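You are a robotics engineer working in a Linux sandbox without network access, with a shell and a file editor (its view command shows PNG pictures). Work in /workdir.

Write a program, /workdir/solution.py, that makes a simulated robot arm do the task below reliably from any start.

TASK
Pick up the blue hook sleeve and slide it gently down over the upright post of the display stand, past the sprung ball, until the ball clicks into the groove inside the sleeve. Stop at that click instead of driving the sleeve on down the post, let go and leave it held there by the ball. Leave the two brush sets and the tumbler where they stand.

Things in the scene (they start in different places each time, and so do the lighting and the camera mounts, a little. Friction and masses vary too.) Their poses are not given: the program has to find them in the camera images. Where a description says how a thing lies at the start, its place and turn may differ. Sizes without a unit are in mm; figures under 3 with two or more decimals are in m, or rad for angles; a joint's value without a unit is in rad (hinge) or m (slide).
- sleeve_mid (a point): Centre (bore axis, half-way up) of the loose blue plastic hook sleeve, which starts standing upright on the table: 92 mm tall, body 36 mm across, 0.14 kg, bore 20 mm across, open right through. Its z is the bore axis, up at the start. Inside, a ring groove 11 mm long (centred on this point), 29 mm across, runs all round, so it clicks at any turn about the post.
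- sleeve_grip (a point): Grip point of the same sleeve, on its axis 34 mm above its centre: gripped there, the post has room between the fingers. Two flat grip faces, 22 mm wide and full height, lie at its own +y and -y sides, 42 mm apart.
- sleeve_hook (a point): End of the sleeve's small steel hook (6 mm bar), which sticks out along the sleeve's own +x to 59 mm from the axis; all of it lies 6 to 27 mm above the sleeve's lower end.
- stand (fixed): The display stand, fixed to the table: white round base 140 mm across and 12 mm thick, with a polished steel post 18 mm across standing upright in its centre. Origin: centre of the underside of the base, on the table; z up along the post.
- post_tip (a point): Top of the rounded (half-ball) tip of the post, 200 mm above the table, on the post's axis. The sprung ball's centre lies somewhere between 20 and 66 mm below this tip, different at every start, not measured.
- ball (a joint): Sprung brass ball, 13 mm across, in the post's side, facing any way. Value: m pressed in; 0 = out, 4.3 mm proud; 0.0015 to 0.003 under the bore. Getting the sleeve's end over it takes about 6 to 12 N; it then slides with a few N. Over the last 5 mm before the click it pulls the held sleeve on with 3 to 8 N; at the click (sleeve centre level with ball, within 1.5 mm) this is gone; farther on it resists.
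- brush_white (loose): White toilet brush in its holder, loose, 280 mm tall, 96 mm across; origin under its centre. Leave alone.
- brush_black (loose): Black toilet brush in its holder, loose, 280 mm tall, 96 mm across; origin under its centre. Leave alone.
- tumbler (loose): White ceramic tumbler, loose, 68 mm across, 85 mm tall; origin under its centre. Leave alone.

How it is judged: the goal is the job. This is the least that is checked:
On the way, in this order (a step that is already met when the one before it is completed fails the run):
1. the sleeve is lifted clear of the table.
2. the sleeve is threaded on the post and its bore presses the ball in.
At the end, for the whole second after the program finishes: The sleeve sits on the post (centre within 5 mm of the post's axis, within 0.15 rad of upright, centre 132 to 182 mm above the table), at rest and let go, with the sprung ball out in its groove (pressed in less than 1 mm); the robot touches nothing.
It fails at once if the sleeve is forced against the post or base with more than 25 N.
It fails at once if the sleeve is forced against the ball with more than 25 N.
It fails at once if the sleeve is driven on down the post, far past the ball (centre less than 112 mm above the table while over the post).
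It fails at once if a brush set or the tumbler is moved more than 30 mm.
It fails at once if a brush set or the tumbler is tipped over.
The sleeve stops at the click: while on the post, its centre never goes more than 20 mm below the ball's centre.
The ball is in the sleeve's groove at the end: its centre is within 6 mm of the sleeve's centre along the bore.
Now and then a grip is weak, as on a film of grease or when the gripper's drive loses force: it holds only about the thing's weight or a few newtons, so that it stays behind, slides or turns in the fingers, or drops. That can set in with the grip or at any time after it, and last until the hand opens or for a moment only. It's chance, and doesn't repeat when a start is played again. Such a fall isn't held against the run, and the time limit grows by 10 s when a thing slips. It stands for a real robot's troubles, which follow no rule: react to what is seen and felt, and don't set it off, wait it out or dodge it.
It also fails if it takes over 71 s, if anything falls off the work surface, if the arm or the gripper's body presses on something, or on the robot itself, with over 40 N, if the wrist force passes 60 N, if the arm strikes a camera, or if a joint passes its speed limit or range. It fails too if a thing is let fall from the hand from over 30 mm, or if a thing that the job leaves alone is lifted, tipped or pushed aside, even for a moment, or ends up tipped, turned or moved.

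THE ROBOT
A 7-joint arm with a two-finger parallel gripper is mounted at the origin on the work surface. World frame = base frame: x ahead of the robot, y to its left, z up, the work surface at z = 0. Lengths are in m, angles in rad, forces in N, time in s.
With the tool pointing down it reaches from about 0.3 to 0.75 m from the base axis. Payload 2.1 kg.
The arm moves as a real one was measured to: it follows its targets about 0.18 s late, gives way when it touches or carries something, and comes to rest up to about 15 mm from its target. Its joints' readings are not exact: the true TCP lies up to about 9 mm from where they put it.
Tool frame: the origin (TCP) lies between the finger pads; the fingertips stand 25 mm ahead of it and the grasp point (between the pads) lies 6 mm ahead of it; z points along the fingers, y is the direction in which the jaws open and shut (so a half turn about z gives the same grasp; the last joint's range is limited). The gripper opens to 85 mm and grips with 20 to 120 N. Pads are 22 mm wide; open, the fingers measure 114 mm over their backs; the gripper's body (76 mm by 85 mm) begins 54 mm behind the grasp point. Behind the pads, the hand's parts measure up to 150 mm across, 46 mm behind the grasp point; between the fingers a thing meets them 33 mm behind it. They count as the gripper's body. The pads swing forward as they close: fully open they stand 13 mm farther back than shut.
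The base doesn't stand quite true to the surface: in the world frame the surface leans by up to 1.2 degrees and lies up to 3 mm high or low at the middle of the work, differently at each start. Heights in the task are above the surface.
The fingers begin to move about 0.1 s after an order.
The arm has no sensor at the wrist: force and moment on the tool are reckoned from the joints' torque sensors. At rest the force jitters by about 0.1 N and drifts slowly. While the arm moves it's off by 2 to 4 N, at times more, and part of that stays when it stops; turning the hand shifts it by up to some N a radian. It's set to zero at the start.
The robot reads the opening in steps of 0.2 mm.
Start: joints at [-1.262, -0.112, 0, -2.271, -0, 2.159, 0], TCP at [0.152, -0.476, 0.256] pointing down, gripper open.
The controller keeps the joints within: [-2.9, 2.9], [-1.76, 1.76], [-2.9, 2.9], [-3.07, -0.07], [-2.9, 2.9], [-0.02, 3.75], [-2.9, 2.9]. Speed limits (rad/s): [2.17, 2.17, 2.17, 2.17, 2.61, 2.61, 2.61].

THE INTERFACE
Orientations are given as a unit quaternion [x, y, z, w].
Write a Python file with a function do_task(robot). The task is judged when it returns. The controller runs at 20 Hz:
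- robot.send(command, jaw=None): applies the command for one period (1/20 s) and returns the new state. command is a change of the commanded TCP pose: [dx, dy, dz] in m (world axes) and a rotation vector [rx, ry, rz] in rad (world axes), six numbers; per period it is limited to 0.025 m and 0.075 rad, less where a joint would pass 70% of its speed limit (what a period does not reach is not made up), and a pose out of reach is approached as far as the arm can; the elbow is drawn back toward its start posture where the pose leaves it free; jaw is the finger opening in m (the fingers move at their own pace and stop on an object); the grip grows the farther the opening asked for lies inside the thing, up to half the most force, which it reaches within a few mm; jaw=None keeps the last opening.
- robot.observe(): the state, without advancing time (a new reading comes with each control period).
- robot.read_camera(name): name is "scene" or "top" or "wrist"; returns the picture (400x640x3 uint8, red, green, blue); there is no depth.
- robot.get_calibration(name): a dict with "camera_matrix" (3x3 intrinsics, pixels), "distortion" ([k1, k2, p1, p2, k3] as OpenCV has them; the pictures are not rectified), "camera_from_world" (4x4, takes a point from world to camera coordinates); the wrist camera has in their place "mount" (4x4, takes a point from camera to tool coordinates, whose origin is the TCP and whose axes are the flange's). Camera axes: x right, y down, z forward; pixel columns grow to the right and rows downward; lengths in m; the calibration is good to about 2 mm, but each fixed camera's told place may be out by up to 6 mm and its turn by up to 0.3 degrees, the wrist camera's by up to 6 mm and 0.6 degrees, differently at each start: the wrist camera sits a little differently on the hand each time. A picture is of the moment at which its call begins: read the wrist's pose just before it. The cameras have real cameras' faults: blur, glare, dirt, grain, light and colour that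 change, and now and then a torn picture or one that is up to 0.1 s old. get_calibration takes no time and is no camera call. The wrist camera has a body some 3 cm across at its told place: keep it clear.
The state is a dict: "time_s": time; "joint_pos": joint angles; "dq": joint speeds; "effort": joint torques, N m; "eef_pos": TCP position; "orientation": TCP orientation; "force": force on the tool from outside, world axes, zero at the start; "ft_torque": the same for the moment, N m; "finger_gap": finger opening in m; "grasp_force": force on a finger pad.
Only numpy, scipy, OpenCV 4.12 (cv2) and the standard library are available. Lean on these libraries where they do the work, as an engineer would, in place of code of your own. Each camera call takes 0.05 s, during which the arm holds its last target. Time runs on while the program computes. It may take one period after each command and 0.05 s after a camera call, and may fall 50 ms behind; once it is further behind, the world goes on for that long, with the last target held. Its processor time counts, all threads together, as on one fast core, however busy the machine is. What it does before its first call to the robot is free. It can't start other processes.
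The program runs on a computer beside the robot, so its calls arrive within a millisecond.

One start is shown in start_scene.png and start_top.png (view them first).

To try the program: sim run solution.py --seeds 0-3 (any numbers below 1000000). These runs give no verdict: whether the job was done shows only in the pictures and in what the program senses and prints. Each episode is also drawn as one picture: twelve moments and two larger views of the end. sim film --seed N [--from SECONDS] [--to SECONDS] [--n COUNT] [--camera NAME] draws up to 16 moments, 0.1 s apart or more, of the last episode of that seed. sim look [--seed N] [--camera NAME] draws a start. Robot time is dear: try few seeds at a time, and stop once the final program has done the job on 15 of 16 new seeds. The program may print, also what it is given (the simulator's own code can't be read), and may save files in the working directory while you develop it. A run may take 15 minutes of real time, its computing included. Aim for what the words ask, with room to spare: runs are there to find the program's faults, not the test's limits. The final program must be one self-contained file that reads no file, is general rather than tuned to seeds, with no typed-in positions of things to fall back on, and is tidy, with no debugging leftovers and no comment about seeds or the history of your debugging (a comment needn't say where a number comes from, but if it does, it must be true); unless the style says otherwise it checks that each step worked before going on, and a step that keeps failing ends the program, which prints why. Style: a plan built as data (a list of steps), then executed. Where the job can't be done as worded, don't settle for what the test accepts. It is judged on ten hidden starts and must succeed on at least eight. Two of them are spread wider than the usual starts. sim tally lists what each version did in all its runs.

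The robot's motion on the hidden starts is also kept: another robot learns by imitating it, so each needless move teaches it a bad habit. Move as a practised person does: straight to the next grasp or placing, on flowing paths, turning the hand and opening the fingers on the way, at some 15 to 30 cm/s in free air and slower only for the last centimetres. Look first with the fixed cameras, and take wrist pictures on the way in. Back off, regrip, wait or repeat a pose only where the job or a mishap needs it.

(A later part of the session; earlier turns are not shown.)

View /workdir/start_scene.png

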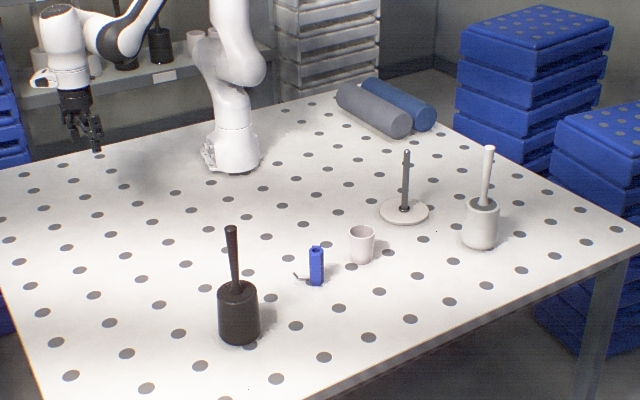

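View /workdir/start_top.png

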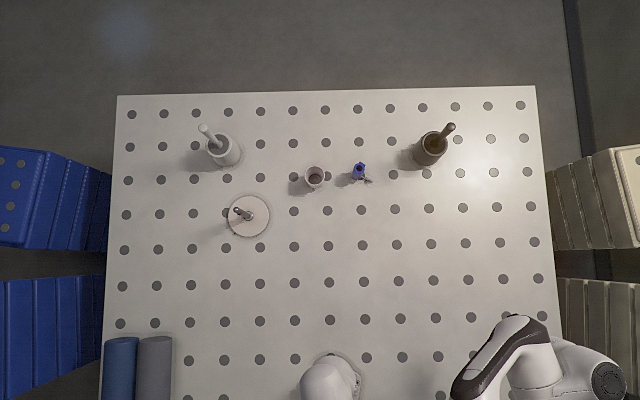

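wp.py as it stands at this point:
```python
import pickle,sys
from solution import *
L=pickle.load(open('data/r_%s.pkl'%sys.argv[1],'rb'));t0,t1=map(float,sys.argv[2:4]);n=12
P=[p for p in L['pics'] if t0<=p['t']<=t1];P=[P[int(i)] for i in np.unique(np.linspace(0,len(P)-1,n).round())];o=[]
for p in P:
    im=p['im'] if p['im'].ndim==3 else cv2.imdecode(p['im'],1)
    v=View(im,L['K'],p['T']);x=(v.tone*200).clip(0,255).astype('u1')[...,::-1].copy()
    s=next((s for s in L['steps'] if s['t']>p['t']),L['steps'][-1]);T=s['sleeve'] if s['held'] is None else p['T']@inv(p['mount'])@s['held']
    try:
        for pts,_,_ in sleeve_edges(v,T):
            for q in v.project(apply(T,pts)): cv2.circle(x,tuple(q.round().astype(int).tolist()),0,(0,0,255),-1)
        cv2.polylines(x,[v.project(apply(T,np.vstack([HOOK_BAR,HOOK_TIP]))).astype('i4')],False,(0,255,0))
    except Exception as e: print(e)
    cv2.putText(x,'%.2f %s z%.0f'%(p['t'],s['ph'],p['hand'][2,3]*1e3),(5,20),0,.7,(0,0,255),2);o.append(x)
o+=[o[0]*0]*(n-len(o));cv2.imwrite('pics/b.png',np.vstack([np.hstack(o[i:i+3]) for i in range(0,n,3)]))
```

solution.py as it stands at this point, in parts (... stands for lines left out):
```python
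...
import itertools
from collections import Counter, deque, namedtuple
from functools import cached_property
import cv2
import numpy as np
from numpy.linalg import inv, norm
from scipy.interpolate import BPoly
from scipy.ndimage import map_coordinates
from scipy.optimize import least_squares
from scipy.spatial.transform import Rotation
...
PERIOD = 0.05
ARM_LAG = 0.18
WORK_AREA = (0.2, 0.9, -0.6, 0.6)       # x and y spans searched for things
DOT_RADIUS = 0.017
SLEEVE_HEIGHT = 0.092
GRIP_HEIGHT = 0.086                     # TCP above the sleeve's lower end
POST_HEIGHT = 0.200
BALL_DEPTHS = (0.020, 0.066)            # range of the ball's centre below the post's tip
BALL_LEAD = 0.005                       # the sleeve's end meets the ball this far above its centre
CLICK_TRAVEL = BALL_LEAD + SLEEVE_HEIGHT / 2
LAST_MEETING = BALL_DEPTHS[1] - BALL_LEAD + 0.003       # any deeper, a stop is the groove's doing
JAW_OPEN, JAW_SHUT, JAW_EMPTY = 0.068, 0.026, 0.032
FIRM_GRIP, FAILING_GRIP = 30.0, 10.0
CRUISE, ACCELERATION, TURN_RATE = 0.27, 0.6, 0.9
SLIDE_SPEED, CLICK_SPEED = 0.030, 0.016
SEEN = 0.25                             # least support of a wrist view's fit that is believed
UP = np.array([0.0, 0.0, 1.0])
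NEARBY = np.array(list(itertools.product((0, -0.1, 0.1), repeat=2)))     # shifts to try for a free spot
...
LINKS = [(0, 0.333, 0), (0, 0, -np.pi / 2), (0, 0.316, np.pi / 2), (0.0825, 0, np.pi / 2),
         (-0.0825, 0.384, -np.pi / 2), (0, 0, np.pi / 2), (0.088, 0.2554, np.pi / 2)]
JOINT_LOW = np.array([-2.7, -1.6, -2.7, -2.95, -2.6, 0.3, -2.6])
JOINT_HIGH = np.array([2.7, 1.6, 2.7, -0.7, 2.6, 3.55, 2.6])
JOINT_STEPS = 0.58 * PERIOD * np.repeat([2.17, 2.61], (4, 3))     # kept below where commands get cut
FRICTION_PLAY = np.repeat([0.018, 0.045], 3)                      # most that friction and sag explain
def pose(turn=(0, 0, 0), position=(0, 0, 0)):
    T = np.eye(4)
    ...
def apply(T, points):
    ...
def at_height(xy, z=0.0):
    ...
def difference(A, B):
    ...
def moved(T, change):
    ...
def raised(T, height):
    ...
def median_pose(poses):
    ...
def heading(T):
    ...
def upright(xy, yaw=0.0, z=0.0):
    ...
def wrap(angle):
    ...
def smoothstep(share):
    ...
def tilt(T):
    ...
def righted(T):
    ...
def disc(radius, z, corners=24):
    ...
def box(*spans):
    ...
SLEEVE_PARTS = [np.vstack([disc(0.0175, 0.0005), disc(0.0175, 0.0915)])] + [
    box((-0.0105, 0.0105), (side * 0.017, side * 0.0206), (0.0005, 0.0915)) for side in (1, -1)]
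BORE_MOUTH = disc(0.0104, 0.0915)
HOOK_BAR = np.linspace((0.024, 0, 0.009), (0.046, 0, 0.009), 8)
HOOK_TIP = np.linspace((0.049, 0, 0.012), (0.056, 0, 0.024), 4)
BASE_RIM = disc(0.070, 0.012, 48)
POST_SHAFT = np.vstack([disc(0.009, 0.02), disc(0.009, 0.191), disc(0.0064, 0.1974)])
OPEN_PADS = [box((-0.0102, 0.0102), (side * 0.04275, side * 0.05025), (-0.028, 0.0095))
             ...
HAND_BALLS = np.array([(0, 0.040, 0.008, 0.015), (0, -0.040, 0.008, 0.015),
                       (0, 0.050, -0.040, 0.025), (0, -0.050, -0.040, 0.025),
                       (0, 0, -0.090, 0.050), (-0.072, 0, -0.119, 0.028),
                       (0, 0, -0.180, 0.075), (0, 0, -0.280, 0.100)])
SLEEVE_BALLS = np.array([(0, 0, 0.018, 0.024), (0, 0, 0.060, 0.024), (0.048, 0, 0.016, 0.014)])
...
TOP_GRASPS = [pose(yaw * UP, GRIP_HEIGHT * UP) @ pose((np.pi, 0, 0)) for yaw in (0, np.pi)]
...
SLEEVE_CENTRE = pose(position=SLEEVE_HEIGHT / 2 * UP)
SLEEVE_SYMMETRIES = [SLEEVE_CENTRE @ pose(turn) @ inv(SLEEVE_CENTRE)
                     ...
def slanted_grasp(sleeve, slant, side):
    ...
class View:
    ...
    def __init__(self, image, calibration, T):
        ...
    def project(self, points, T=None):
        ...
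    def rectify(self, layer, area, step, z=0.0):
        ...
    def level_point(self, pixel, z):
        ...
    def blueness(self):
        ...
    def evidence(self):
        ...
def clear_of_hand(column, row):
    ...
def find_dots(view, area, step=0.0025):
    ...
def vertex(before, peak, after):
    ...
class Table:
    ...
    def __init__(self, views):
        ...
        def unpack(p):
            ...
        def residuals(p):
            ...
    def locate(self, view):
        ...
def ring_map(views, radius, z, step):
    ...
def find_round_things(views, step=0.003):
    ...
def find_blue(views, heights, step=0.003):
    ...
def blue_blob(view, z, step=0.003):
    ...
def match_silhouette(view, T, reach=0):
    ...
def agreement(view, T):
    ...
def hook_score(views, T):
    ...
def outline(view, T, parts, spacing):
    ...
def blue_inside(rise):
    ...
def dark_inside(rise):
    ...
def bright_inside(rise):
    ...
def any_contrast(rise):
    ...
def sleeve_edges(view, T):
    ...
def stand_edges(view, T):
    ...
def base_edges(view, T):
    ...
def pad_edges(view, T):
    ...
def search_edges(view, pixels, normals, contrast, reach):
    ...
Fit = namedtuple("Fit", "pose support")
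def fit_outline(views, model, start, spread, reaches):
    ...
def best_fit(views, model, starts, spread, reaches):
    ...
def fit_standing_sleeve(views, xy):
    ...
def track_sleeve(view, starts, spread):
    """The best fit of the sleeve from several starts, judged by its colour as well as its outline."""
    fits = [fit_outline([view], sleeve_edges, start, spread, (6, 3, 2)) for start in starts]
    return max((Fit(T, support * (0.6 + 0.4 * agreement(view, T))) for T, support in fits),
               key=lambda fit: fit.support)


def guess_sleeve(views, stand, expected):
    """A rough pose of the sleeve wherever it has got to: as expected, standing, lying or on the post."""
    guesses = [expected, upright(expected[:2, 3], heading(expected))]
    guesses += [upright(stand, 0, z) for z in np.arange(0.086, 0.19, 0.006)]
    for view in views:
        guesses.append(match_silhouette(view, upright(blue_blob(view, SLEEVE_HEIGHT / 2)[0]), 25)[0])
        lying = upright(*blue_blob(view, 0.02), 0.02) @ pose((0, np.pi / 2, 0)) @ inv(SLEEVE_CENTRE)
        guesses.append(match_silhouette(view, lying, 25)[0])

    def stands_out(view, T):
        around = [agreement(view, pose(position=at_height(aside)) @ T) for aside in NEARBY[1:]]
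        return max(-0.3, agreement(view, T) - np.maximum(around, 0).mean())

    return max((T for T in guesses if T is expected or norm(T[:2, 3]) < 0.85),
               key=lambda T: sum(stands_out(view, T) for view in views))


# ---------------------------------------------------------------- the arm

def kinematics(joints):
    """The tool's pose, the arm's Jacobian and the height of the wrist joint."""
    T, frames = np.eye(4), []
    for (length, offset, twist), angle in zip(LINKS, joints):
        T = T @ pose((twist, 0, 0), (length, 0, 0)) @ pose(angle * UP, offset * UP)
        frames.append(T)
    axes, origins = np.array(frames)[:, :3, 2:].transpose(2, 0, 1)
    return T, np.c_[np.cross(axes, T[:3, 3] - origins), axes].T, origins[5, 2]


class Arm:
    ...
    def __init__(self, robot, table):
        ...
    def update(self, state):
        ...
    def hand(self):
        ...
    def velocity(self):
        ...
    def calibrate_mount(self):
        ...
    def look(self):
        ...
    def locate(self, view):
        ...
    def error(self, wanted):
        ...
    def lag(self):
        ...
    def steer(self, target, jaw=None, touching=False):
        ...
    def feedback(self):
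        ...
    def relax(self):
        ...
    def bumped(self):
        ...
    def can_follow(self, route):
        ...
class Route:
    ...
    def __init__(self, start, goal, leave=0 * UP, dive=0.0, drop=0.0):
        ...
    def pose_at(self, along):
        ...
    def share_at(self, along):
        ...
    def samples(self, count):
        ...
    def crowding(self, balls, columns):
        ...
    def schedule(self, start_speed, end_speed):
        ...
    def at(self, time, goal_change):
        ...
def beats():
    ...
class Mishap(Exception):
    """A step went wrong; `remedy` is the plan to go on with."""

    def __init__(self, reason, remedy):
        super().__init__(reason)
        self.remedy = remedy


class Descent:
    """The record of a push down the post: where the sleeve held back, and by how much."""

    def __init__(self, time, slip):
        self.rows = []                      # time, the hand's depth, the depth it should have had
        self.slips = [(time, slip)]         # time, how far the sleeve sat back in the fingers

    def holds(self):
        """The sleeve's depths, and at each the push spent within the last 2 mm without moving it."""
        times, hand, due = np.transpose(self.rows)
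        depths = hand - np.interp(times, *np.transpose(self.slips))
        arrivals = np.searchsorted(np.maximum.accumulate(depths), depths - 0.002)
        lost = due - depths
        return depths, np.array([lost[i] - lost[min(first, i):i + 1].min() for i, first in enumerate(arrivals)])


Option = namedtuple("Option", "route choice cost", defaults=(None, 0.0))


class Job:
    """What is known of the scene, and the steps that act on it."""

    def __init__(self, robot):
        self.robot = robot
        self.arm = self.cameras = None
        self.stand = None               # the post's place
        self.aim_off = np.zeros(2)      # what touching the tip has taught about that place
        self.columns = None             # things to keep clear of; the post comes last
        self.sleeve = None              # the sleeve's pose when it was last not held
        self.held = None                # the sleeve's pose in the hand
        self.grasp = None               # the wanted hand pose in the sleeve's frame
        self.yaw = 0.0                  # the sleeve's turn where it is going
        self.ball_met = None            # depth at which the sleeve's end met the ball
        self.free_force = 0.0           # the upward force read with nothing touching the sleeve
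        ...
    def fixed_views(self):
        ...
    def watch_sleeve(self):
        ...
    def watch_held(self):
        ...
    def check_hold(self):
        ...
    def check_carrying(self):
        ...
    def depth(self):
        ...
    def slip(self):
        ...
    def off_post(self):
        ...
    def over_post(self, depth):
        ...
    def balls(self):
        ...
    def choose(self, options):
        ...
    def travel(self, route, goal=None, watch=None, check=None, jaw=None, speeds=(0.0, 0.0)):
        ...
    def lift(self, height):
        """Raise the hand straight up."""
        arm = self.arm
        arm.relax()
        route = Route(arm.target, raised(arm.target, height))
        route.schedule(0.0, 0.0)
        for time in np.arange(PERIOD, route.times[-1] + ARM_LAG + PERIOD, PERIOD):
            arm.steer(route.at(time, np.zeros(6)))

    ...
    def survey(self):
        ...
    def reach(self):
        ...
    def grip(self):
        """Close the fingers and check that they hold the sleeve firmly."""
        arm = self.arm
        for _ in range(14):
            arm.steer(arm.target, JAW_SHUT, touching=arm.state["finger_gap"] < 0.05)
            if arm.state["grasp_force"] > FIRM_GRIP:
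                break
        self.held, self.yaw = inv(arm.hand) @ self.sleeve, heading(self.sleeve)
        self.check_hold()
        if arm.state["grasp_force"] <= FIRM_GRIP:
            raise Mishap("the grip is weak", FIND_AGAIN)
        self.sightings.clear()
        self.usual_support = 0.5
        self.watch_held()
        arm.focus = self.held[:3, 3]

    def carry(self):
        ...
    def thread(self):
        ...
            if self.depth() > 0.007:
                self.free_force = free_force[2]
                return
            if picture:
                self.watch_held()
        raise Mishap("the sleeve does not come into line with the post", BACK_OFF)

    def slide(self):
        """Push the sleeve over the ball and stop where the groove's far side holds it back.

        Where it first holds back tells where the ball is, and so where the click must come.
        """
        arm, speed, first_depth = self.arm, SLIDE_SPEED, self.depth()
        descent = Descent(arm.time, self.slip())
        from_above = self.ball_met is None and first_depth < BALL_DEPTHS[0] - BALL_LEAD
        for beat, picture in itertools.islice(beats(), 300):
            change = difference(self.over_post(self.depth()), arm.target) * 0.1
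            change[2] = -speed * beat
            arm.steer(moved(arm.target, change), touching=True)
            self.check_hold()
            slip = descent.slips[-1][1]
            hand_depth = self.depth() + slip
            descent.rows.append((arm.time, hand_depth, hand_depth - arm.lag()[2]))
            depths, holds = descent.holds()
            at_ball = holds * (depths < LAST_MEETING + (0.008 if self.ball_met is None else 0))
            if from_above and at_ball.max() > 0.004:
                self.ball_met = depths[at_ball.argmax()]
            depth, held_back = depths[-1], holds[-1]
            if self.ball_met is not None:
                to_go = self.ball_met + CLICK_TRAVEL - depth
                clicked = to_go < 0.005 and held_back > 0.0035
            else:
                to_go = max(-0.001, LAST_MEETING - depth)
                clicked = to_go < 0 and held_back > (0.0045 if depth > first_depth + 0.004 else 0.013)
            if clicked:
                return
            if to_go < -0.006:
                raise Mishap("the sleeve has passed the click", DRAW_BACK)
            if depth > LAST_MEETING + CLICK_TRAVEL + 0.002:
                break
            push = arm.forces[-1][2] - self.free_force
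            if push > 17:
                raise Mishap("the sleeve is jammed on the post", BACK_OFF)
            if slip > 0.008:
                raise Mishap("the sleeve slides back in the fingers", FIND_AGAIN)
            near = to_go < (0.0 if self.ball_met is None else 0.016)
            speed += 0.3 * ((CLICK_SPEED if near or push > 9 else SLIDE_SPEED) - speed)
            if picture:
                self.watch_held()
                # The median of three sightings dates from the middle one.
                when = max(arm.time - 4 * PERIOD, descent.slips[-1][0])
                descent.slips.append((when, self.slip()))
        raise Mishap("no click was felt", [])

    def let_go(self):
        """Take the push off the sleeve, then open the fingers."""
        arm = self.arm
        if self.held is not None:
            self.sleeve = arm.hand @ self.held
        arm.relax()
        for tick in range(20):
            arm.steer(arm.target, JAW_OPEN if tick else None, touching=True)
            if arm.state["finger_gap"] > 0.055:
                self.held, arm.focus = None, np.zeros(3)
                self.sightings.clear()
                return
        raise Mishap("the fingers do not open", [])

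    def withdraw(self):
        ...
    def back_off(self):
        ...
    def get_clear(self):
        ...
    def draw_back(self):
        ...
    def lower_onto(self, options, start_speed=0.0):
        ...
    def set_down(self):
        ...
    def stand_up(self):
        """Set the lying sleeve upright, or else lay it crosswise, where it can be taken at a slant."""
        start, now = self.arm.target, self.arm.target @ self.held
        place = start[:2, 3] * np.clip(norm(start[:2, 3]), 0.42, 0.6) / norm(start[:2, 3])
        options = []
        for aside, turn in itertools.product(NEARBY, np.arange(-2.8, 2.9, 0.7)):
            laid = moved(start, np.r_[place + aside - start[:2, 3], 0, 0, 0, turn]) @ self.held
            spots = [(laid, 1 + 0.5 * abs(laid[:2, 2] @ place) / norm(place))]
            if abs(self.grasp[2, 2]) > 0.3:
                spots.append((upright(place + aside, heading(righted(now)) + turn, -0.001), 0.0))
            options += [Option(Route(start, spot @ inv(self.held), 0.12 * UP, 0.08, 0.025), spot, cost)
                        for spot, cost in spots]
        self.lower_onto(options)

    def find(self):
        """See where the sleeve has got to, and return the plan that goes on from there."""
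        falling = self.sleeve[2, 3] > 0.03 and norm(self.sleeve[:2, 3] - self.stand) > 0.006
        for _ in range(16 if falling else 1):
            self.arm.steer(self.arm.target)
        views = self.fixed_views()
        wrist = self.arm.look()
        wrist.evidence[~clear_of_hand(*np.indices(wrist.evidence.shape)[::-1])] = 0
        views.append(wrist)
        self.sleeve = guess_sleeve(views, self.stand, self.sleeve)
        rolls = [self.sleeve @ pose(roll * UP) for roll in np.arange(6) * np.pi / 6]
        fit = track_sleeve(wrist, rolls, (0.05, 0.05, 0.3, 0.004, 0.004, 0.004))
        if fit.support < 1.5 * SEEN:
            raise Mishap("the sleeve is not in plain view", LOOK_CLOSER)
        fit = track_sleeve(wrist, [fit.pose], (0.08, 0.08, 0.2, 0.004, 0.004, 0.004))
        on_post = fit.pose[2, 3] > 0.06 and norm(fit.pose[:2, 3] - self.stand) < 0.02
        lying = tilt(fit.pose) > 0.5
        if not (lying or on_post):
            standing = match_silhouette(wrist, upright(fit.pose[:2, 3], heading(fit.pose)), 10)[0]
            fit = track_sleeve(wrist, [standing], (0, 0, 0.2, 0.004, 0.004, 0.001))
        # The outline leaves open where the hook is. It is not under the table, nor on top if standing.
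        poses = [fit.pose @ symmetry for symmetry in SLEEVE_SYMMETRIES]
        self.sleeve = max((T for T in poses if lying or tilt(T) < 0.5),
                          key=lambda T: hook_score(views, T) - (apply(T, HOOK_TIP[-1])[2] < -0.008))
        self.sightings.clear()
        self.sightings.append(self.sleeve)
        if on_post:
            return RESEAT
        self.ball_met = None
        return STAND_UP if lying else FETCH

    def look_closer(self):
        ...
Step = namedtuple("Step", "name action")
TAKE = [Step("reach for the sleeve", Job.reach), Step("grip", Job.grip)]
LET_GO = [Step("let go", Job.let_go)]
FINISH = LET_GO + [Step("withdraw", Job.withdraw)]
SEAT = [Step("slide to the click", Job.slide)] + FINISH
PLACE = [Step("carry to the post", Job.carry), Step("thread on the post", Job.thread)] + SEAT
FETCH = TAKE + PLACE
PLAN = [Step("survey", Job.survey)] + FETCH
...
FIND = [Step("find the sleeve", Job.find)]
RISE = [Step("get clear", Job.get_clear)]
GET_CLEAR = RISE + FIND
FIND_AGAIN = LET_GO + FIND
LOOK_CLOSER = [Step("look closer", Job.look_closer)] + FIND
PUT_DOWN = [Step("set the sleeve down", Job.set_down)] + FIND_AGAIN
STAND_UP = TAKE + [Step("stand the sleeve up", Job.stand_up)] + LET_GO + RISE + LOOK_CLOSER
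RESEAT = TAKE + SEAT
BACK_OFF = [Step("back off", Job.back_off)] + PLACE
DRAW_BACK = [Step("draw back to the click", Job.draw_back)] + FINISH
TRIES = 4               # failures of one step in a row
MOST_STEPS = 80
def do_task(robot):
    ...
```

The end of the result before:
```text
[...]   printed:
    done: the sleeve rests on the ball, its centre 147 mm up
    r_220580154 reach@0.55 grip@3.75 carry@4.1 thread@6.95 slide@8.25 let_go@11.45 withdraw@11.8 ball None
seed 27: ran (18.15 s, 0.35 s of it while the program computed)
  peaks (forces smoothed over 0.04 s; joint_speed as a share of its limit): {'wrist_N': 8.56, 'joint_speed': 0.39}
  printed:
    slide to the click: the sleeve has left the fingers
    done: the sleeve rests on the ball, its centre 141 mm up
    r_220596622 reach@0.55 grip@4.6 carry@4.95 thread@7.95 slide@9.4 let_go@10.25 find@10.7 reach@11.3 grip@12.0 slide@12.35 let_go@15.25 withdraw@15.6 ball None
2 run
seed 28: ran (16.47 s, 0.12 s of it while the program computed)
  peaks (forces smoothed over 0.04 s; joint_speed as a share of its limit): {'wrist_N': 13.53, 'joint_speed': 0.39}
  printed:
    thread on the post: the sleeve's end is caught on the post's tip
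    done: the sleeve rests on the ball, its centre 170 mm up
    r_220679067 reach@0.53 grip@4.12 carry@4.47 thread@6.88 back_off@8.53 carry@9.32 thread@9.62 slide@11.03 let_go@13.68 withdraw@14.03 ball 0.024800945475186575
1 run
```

```bash
cd /workdir; python wp.py 220389817 11 25; python an.py 220580154 220596622 220679067
```

View /workdir/pics/b.png

View /workdir/pics/a.png

```text
data/r_220580154.pkl held [-0.0009 -0.0003  0.0868] [-0.0044 -0.0012  0.1123] stand moved [-0.7 -0.8]
data/r_220596622.pkl held [-0.0002 -0.0007  0.0859] [ 0.0014 -0.0009  0.0873] stand moved [-0.3 -1.6]
data/r_220679067.pkl held [-0.0012 -0.0003  0.0858] [-0.0013 -0.0003  0.0851] stand moved [-1.4 -0.6]
```

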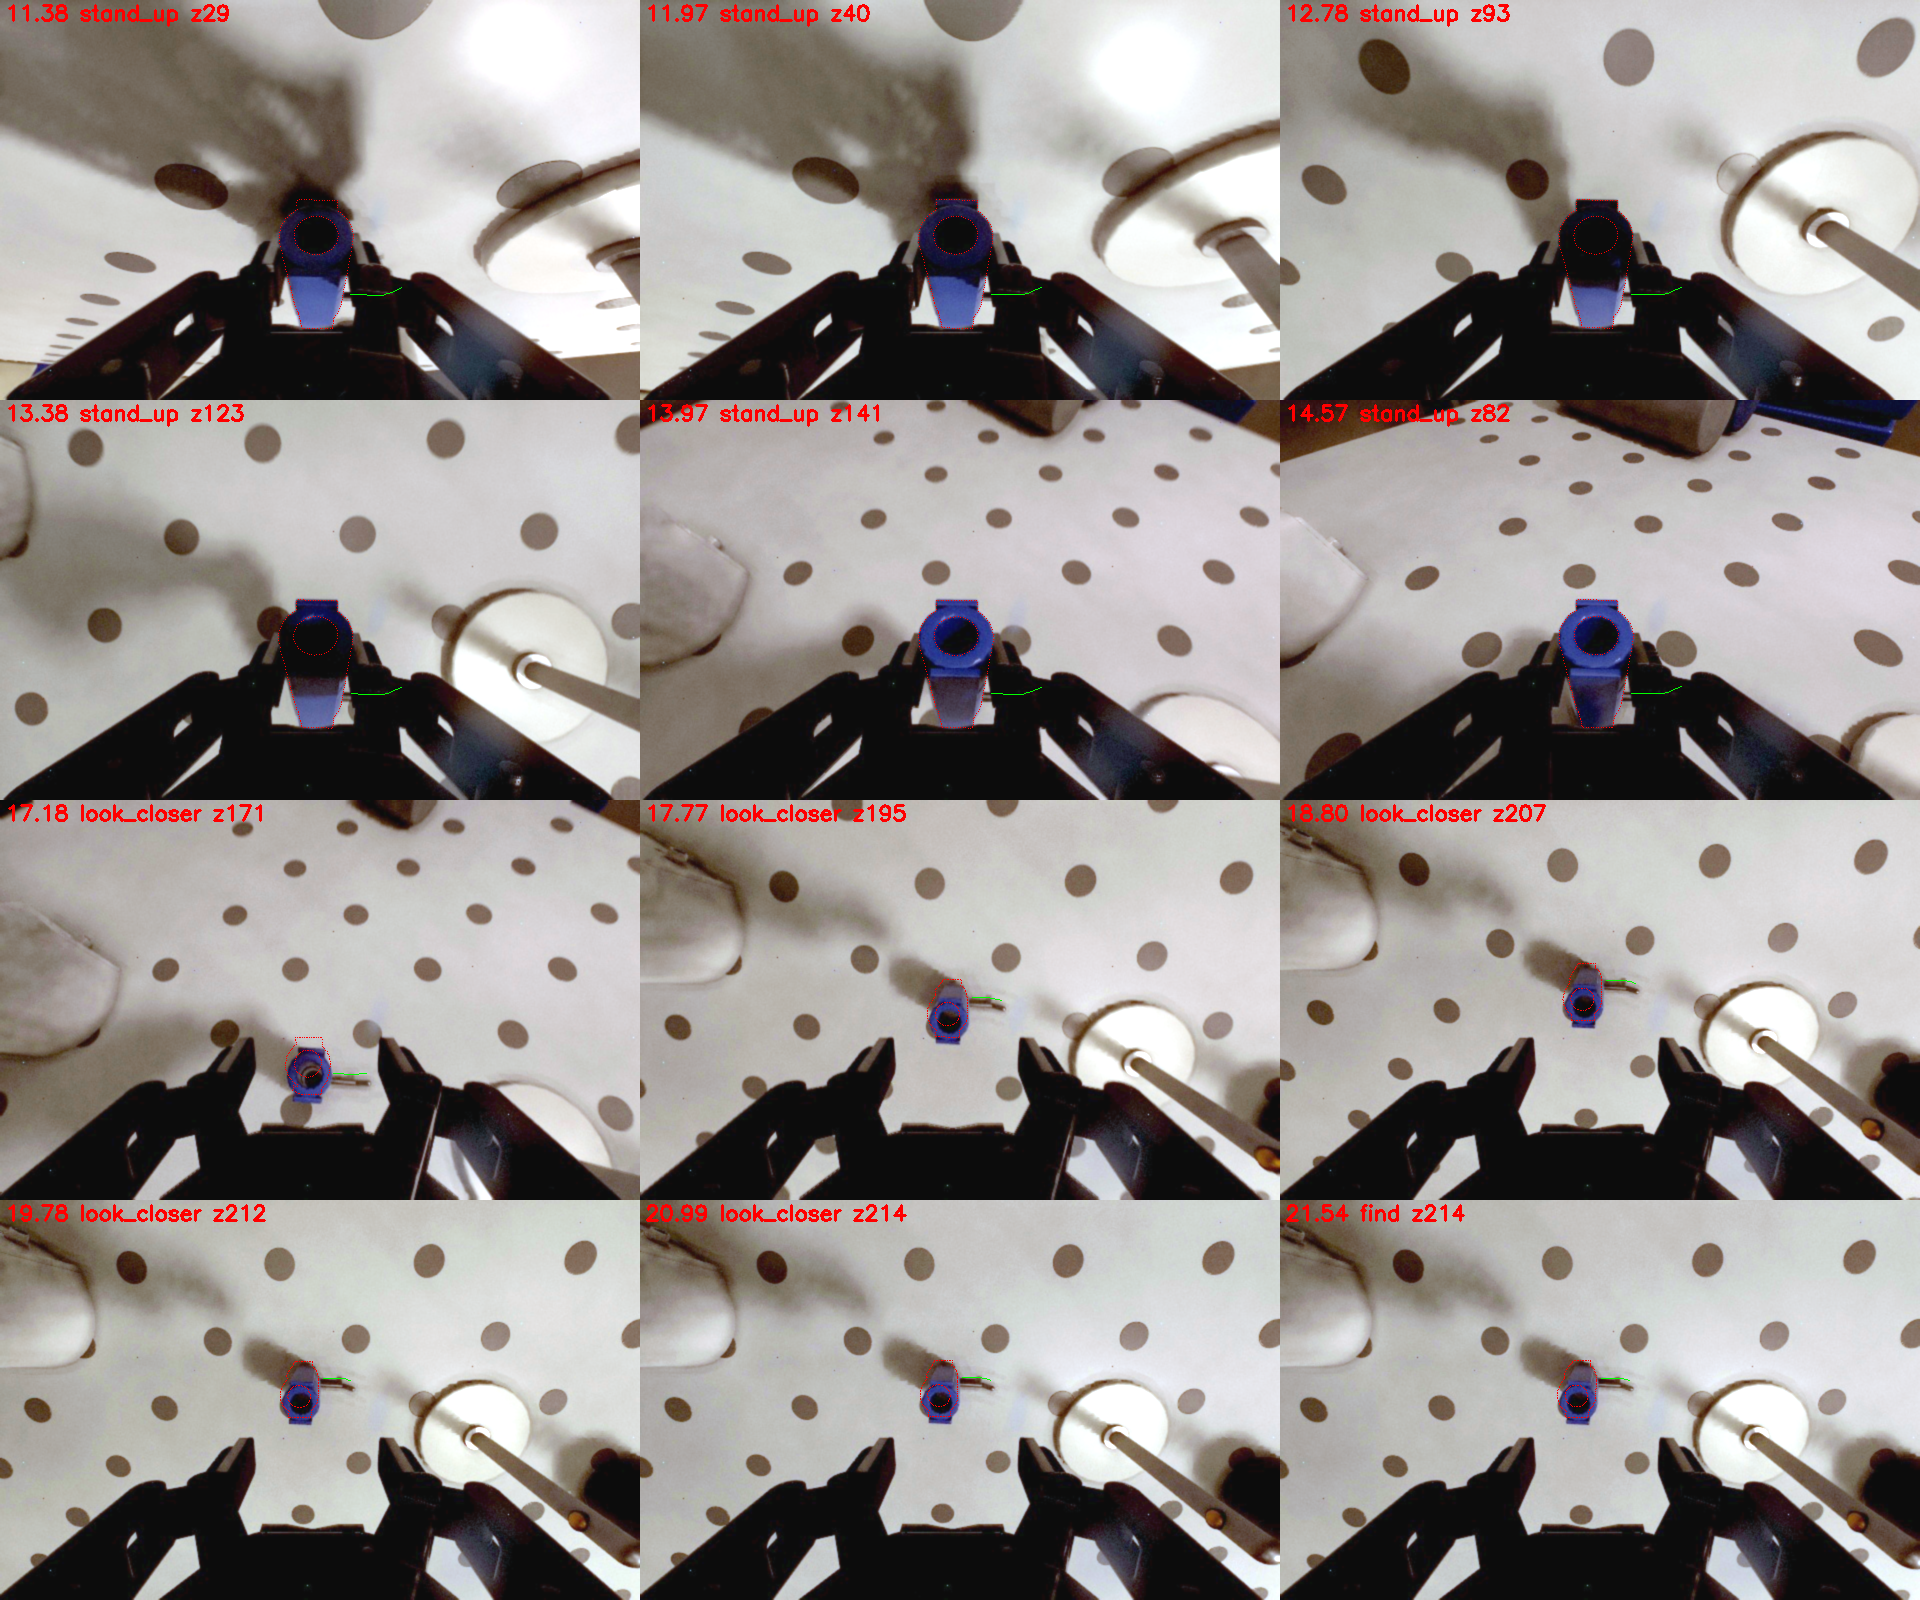

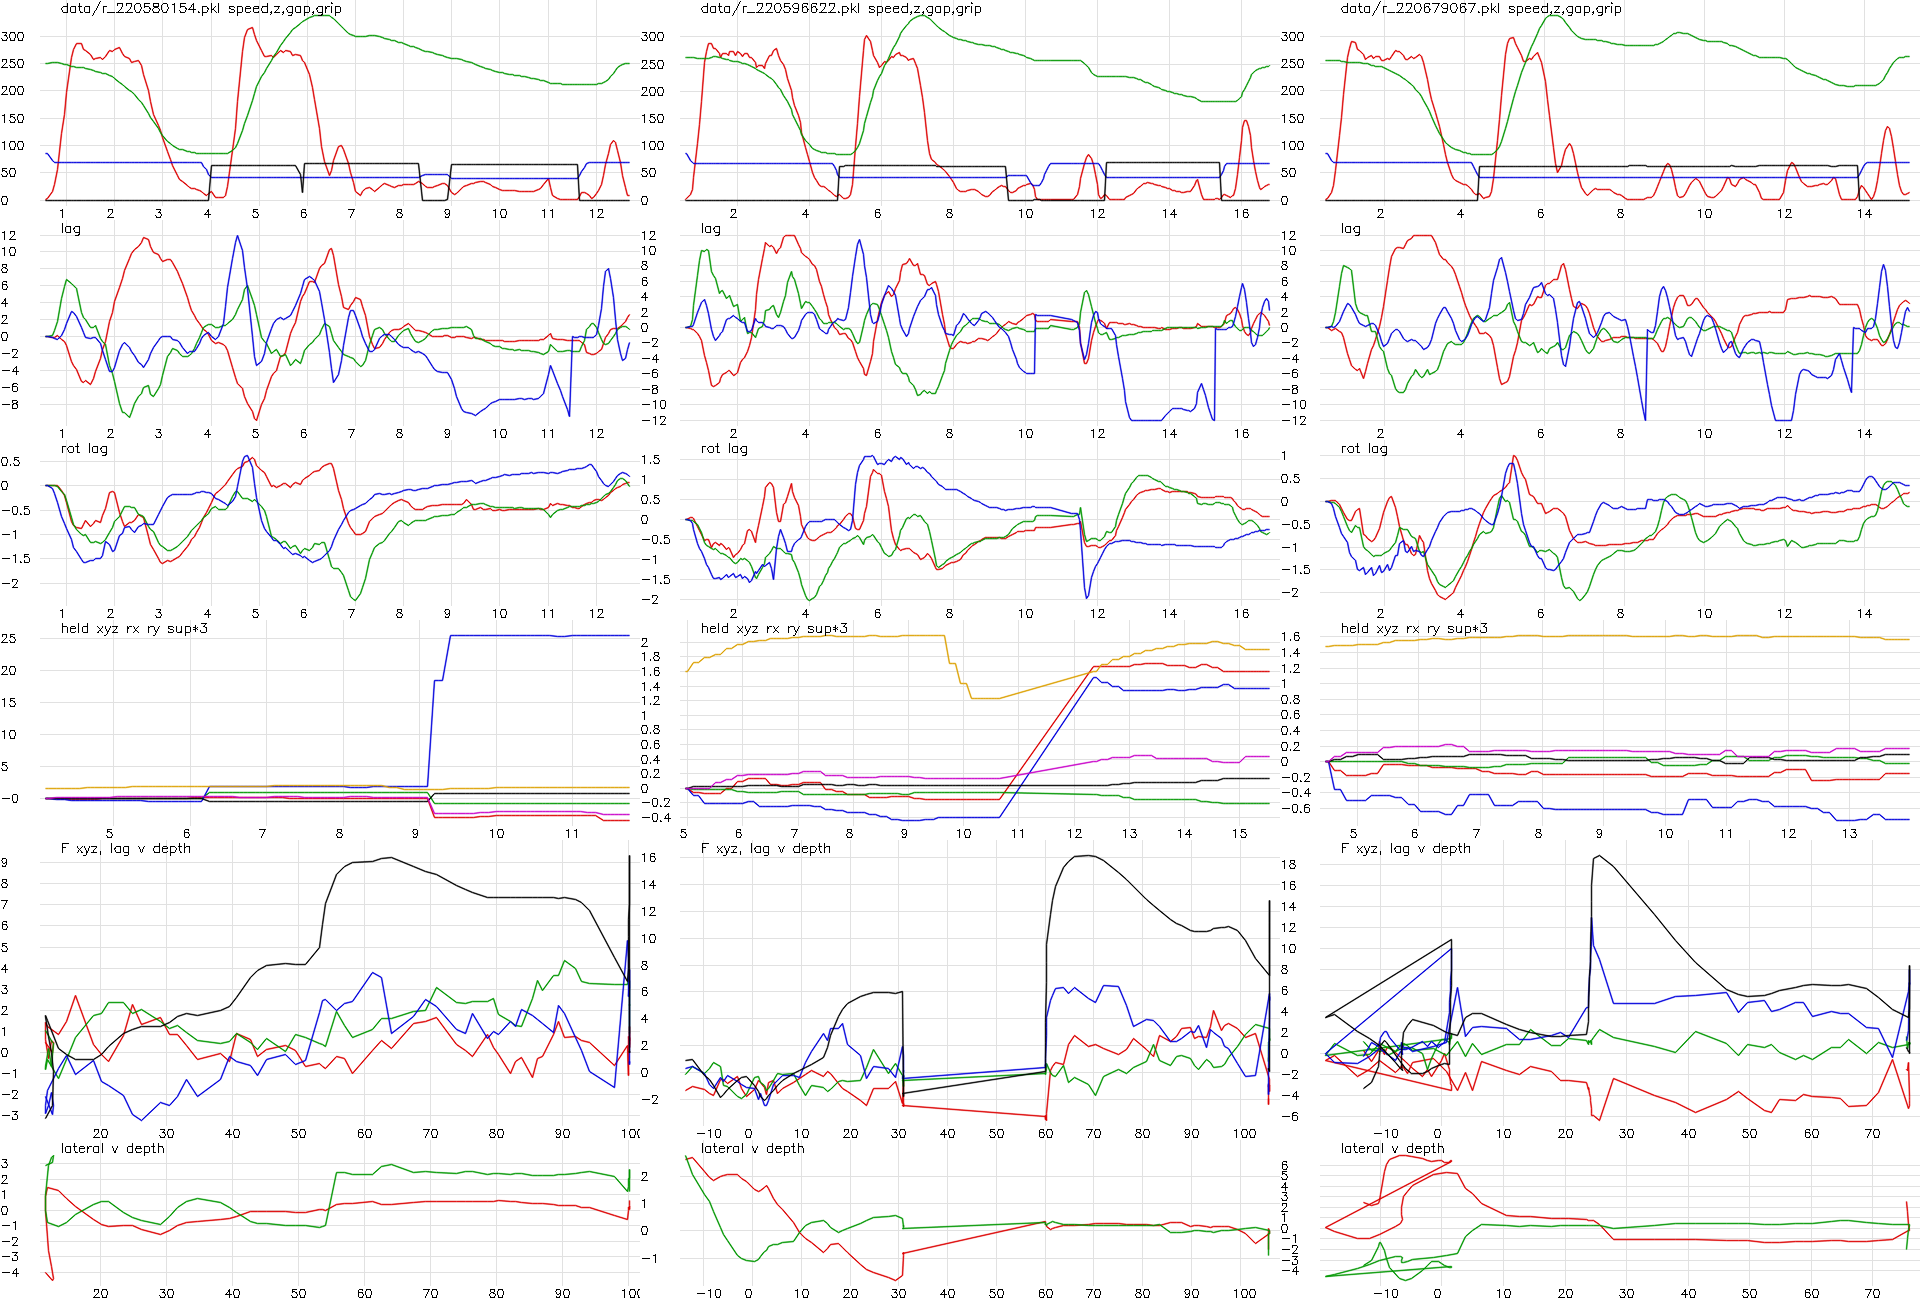

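```bash
cd /workdir; python - <<'E'
s=open('solution.py').read()
def rep(a,b):
    global s
    assert s.count(a)==1,(a,s.count(a)); s=s.replace(a,b)
def cut(a,b,new):
    global s
    i=s.index(a);j=s.index(b,i);s=s[:i]+new+s[j:]
rep("""        rolls = [self.sleeve @ pose(roll * UP) for roll in np.arange(6) * np.pi / 6]
        fit = track_sleeve(wrist, rolls, (0.05, 0.05, 0.3, 0.004, 0.004, 0.004))
        if fit.support < 1.5 * SEEN:
            raise Mishap("the sleeve is not in plain view", LOOK_CLOSER)
        fit = track_sleeve(wrist, [fit.pose], (0.08, 0.08, 0.2, 0.004, 0.004, 0.004))
""","""        rolls = [match_silhouette(wrist, self.sleeve @ pose(roll * UP), 12)[0]
                 for roll in np.arange(6) * np.pi / 6]
        fit = track_sleeve(wrist, rolls, (0.05, 0.05, 0.3, 0.004, 0.004, 0.004))
        fit = track_sleeve(wrist, [fit.pose], (0.08, 0.08, 0.2, 0.004, 0.004, 0.004))
        if fit.support < 1.3 * SEEN:
            raise Mishap("the sleeve is not in plain view", LOOK_CLOSER)
""")
cut("class Descent:","Option = namedtuple",'''class Descent:
    """The record of a push down the post: where the sleeve held back, and by how much."""

    def __init__(self, time, slip):
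        self.rows = []                      # time, the hand's depth, the depth it should have had
        self.slips = [(time, slip)]         # time, how far the sleeve sat back in the fingers

    def add(self, time, depth, lag):
        hand_depth = depth + self.slips[-1][1]
        self.rows.append((time, hand_depth, hand_depth + lag))

    def add_slip(self, time, slip):
        """Note a new measure of the slip, and return how much it has grown."""
        last_time, last_slip = self.slips[-1]
        # A median of three sightings dates from the middle one.
        self.slips.append((max(time - 4 * PERIOD, last_time), slip))
        return slip - last_slip

    def holds(self):
        """The sleeve's depths, and at each the push spent within the last 2 mm without moving it."""
        times, hand, due = np.transpose(self.rows)
        depths = hand - np.interp(times, *np.transpose(self.slips))
        arrivals = np.searchsorted(np.maximum.accumulate(depths), depths - 0.002)
        lost = due - depths
        return depths, lost - [lost[min(first, i):i + 1].min() for i, first in enumerate(arrivals)]


''')
cut("    def slide(self):","    def let_go(self):",'''    def slide(self):
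        """Push the sleeve over the ball and stop where the groove's far side holds it back.

        Coming from above, where it first holds back tells where the click must come. Failing that,
        the click is the first firm stop after a free run, deeper than the ball can be met.
        """
        arm, speed, set_out = self.arm, SLIDE_SPEED, self.depth()
        descent = Descent(arm.time, self.slip())
        from_above = self.ball_met is None and set_out < BALL_DEPTHS[0] - BALL_LEAD
        for beat, picture in itertools.islice(beats(), 300):
            change = 0.1 * difference(self.over_post(self.depth()), arm.target)
            change[2] = -speed * beat
            arm.steer(moved(arm.target, change), touching=True)
            self.check_hold()
            descent.add(arm.time, self.depth(), -arm.lag()[2])
            depths, holds = descent.holds()
            depth, push = depths[-1], arm.forces[-1][2] - self.free_force
            at_ball = holds * (depths < LAST_MEETING + (0.008 if self.ball_met is None else 0))
            if from_above and at_ball.max() > 0.004:
                self.ball_met = depths[at_ball.argmax()]
            if self.ball_met is not None:
                to_go = self.ball_met + CLICK_TRAVEL - depth
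                if to_go < 0.006 and holds[-1] > 0.0035:
                    return
                if to_go < -0.006:
                    raise Mishap("the sleeve has passed the click", DRAW_BACK)
                near = to_go < 0.016
            else:
                near = depth > LAST_MEETING
                if near and holds[-1] > 0.0045 and (depth > set_out + 0.004 or push > 10):
                    return
            if depth > LAST_MEETING + CLICK_TRAVEL + 0.004:
                break
            if push > 17:
                raise Mishap("the sleeve is jammed on the post", BACK_OFF)
            if self.slip() > 0.008:
                raise Mishap("the sleeve slides back in the fingers", FIND_AGAIN)
            speed += 0.3 * ((CLICK_SPEED if near or push > 9 else SLIDE_SPEED) - speed)
            if picture:
                self.watch_held()
                if descent.add_slip(arm.time, self.slip()) < -0.004:
                    # The sleeve has fallen ahead of the hand, so it met the ball unfelt.
                    from_above, self.ball_met, set_out = False, None, self.depth()
        raise Mishap("no click was felt", [])

''')
rep('''        arm = self.arm
        for _ in range(14):
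''','''        arm = self.arm
        self.free_force = np.mean(list(arm.forces)[-4:], axis=0)[2]
        for _ in range(14):
''')
open('solution.py','w').write(s)
E
cat > t21.py <<'E'
import pickle,time,glob,solution
from solution import *
np.set_printoptions(precision=3,suppress=True,linewidth=220)
ts=solution.track_sleeve;sup=[]
def tr(*a): f=ts(*a);sup.append(round(float(f.support),2));return f
solution.track_sleeve=tr
for f in sorted(glob.glob('data/r_2[12]*.pkl')):
    if f<'data/r_2199': continue
    L=pickle.load(open(f,'rb'));S=L['steps']
    ends=[i for i,s in enumerate(S) if s['ph']=='find' and (i+1==len(S) or S[i+1]['ph']!='find')]
    for k,i in enumerate(ends):
        p=next(p for p in L['pics'] if p['t']>=S[i]['t']-1e-6);im=cv2.imdecode(p['im'],1)
        j=Job(None);j.stand=S[i]['stand'];j.sleeve=S[i]['sleeve']
        j.fixed_views=lambda:[View(im,dict(camera_matrix=K,distortion=[0]),T) for im,K,T in L['fixed'][k+1]]
        class A:
            target=None
            def steer(*a):pass
            def look(s): return View(im,L['K'],p['T'])
        j.arm=A();sup.clear()
        try: r=j.find()[2].name
        except Mishap as m: r=m
        print(f[7:16],'%.1f'%p['t'],r,j.sleeve[:3,3],j.sleeve[:3,2],sup)
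E
OMP_NUM_THREADS=1 python t21.py
```

```text
219954115 7.4 the sleeve is not in plain view [ 0.553 -0.106  0.02 ] [-0.167  0.986  0.   ] [0.14, 0.13]
219954115 9.6 stand the sleeve up [ 0.556 -0.107  0.017] [-0.171  0.985 -0.027] [0.59, 0.53]
219954115 18.4 carry to the post [ 0.548 -0.118 -0.002] [0. 0. 1.] [0.51, 0.53, 0.33]
219954115 22.5 the sleeve is not in plain view [ 0.552 -0.107  0.   ] [0. 0. 1.] [0.01, 0.01]
219954115 24.0 the sleeve is not in plain view [ 0.551 -0.107  0.   ] [0. 0. 1.] [0.0, 0.0]
219996795 8.5 the sleeve is not in plain view [0.464 0.147 0.02 ] [-0.269  0.963  0.   ] [0.23, 0.24]
219996795 10.9 stand the sleeve up [0.467 0.147 0.021] [-0.282  0.959  0.02 ] [0.64, 0.63]
219996795 19.6 the sleeve is not in plain view [0.089 0.698 0.   ] [0. 0. 1.] [0.02, 0.03]
219996795 21.4 carry to the post [ 0.448  0.319 -0.   ] [0. 0. 1.] [0.44, 0.44, 0.41]
220082194 8.6 stand the sleeve up [0.483 0.006 0.018] [-0.993  0.118  0.014] [0.58, 0.57]
220082194 16.5 stand the sleeve up [ 0.419 -0.054  0.016] [-0.044  0.999 -0.007] [0.59, 0.54]
220082194 22.2 stand the sleeve up [ 0.418 -0.054  0.017] [-0.013  1.    -0.011] [0.6, 0.61]
220082194 33.0 carry to the post [ 0.414  0.02  -0.004] [0. 0. 1.] [0.66, 0.67, 0.32]
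220389817 7.4 stand the sleeve up [0.35  0.156 0.019] [ 0.668 -0.744 -0.012] [0.63, 0.63]
220389817 18.0 carry to the post [0.295 0.156 0.   ] [0. 0. 1.] [0.47, 0.47, 0.47]
220389817 19.1 carry to the post [ 0.295  0.156 -0.   ] [0. 0. 1.] [0.52, 0.52, 0.47]
220389817 20.3 carry to the post [0.295 0.156 0.   ] [0. 0. 1.] [0.45, 0.46, 0.53]
220389817 21.5 carry to the post [ 0.295  0.156 -0.   ] [0. 0. 1.] [0.53, 0.52, 0.48]
220474160 6.9 stand the sleeve up [0.34  0.013 0.015] [ 0.997 -0.072 -0.034] [0.52, 0.6]
220474160 16.3 stand the sleeve up [ 0.426 -0.056  0.012] [-0.155  0.986 -0.059] [0.67, 0.67]
220474160 26.2 carry to the post [ 0.428  0.029 -0.   ] [0. 0. 1.] [0.51, 0.53, 0.5]
220596622 10.7 the sleeve is not in plain view [ 0.528 -0.314 -0.   ] [0. 0. 1.] [0.2, 0.22]
```

```bash
cd /workdir; python - <<'E'
s=open('solution.py').read()
def rep(a,b):
    global s
    assert s.count(a)==1,(a,s.count(a)); s=s.replace(a,b)
def cut(a,b,new):
    global s
    i=s.index(a);j=s.index(b,i);s=s[:i]+new+s[j:]
cut("def guess_sleeve","# ---------------------------------------------------------------- the arm",'''def guess_sleeve(views, stand, expected):
    """Rough poses of a stray sleeve, the likeliest first: one on the post, one standing, one lying."""
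    on_post = [upright(stand, heading(expected), z) for z in np.arange(0.086, 0.19, 0.004)]
    standing, lying = [upright(expected[:2, 3], heading(expected))], []
    for view in views:
        standing.append(match_silhouette(view, upright(blue_blob(view, SLEEVE_HEIGHT / 2)[0]), 25)[0])
        laid = upright(*blue_blob(view, 0.02), 0.02) @ pose((0, np.pi / 2, 0)) @ inv(SLEEVE_CENTRE)
        lying.append(match_silhouette(view, laid, 25)[0])

    def likelihood(T):
        """How well the sleeve would stand out, blue, from its surroundings."""
        x, y, z = (T @ SLEEVE_CENTRE)[:3, 3]
        in_area = WORK_AREA[0] < x < WORK_AREA[1] and WORK_AREA[2] < y < WORK_AREA[3]
        if not in_area or (z < 0.1 and norm((x, y) - stand) < 0.025):
            return -np.inf
        shifted = [pose(position=at_height(aside)) @ T for aside in NEARBY]
        blue = np.array([[agreement(view, S) for S in shifted] for view in views])
        return np.maximum(blue[:, 0] - blue[:, 1:].clip(0, 1).mean(axis=1), -0.3).sum()

    best_height = max(on_post, key=lambda T: sum(agreement(view, T) for view in views))
    guesses = [best_height, max(standing, key=likelihood), max(lying, key=likelihood)]
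    return sorted(guesses, key=likelihood, reverse=True)


''')
rep("""        self.sleeve = guess_sleeve(views, self.stand, self.sleeve)
        rolls = [match_silhouette(wrist, self.sleeve @ pose(roll * UP), 12)[0]
                 for roll in np.arange(6) * np.pi / 6]
""","""        guesses = guess_sleeve(views, self.stand, self.sleeve)
        rolls = [match_silhouette(wrist, guess @ pose(roll * UP), 12)[0]
                 for guess in guesses[:2] for roll in np.arange(6) * np.pi / 6]
""")
rep("""        if fit.support < 1.3 * SEEN:
""","""        if fit.support < 1.3 * SEEN:
            self.sleeve = guesses[0]
""")
rep("0.42, 0.6) /","0.48, 0.6) /")
open('solution.py','w').write(s)
E
OMP_NUM_THREADS=1 python t21.py
```

```text
219954115 7.4 the sleeve is not in plain view [ 0.553 -0.106  0.02 ] [-0.167  0.986  0.   ] [0.15, 0.12]
219954115 9.6 stand the sleeve up [ 0.556 -0.107  0.017] [-0.171  0.985 -0.027] [0.59, 0.53]
219954115 18.4 carry to the post [ 0.548 -0.118 -0.002] [0. 0. 1.] [0.51, 0.53, 0.33]
219954115 22.5 the sleeve is not in plain view [ 0.552 -0.107  0.   ] [0. 0. 1.] [0.02, 0.02]
219954115 24.0 the sleeve is not in plain view [ 0.551 -0.107  0.   ] [0. 0. 1.] [0.02, 0.02]
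219996795 8.5 the sleeve is not in plain view [0.464 0.147 0.02 ] [-0.269  0.963  0.   ] [0.23, 0.24]
219996795 10.9 stand the sleeve up [0.467 0.147 0.021] [-0.283  0.959  0.019] [0.64, 0.64]
219996795 19.6 carry to the post [ 0.448  0.305 -0.001] [0. 0. 1.] [0.45, 0.48, 0.13]
219996795 21.4 carry to the post [ 0.448  0.319 -0.   ] [0. 0. 1.] [0.44, 0.44, 0.41]
220082194 8.6 stand the sleeve up [0.483 0.006 0.018] [-0.993  0.118  0.014] [0.58, 0.57]
220082194 16.5 stand the sleeve up [ 0.419 -0.054  0.016] [-0.044  0.999 -0.011] [0.58, 0.65]
220082194 22.2 stand the sleeve up [ 0.418 -0.054  0.017] [-0.014  1.    -0.012] [0.59, 0.58]
220082194 33.0 carry to the post [ 0.413  0.019 -0.003] [0. 0. 1.] [0.72, 0.68, 0.3]
220389817 7.4 stand the sleeve up [0.35  0.156 0.019] [ 0.668 -0.744 -0.012] [0.63, 0.63]
220389817 18.0 carry to the post [0.295 0.156 0.   ] [0. 0. 1.] [0.5, 0.49, 0.45]
220389817 19.1 carry to the post [ 0.295  0.156 -0.   ] [0. 0. 1.] [0.56, 0.49, 0.53]
220389817 20.3 carry to the post [0.295 0.156 0.   ] [0. 0. 1.] [0.52, 0.48, 0.5]
220389817 21.5 carry to the post [ 0.295  0.156 -0.   ] [0. 0. 1.] [0.51, 0.55, 0.5]
220474160 6.9 stand the sleeve up [0.34  0.013 0.015] [ 0.997 -0.072 -0.034] [0.52, 0.6]
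220474160 16.3 stand the sleeve up [ 0.426 -0.055  0.015] [-0.155  0.984 -0.089] [0.64, 0.6]
220474160 26.2 carry to the post [ 0.428  0.029 -0.   ] [0. 0. 1.] [0.51, 0.53, 0.5]
220596622 10.7 slide to the click [ 0.528 -0.244  0.141] [-0.034  0.031  0.999] [0.68, 0.65]
```

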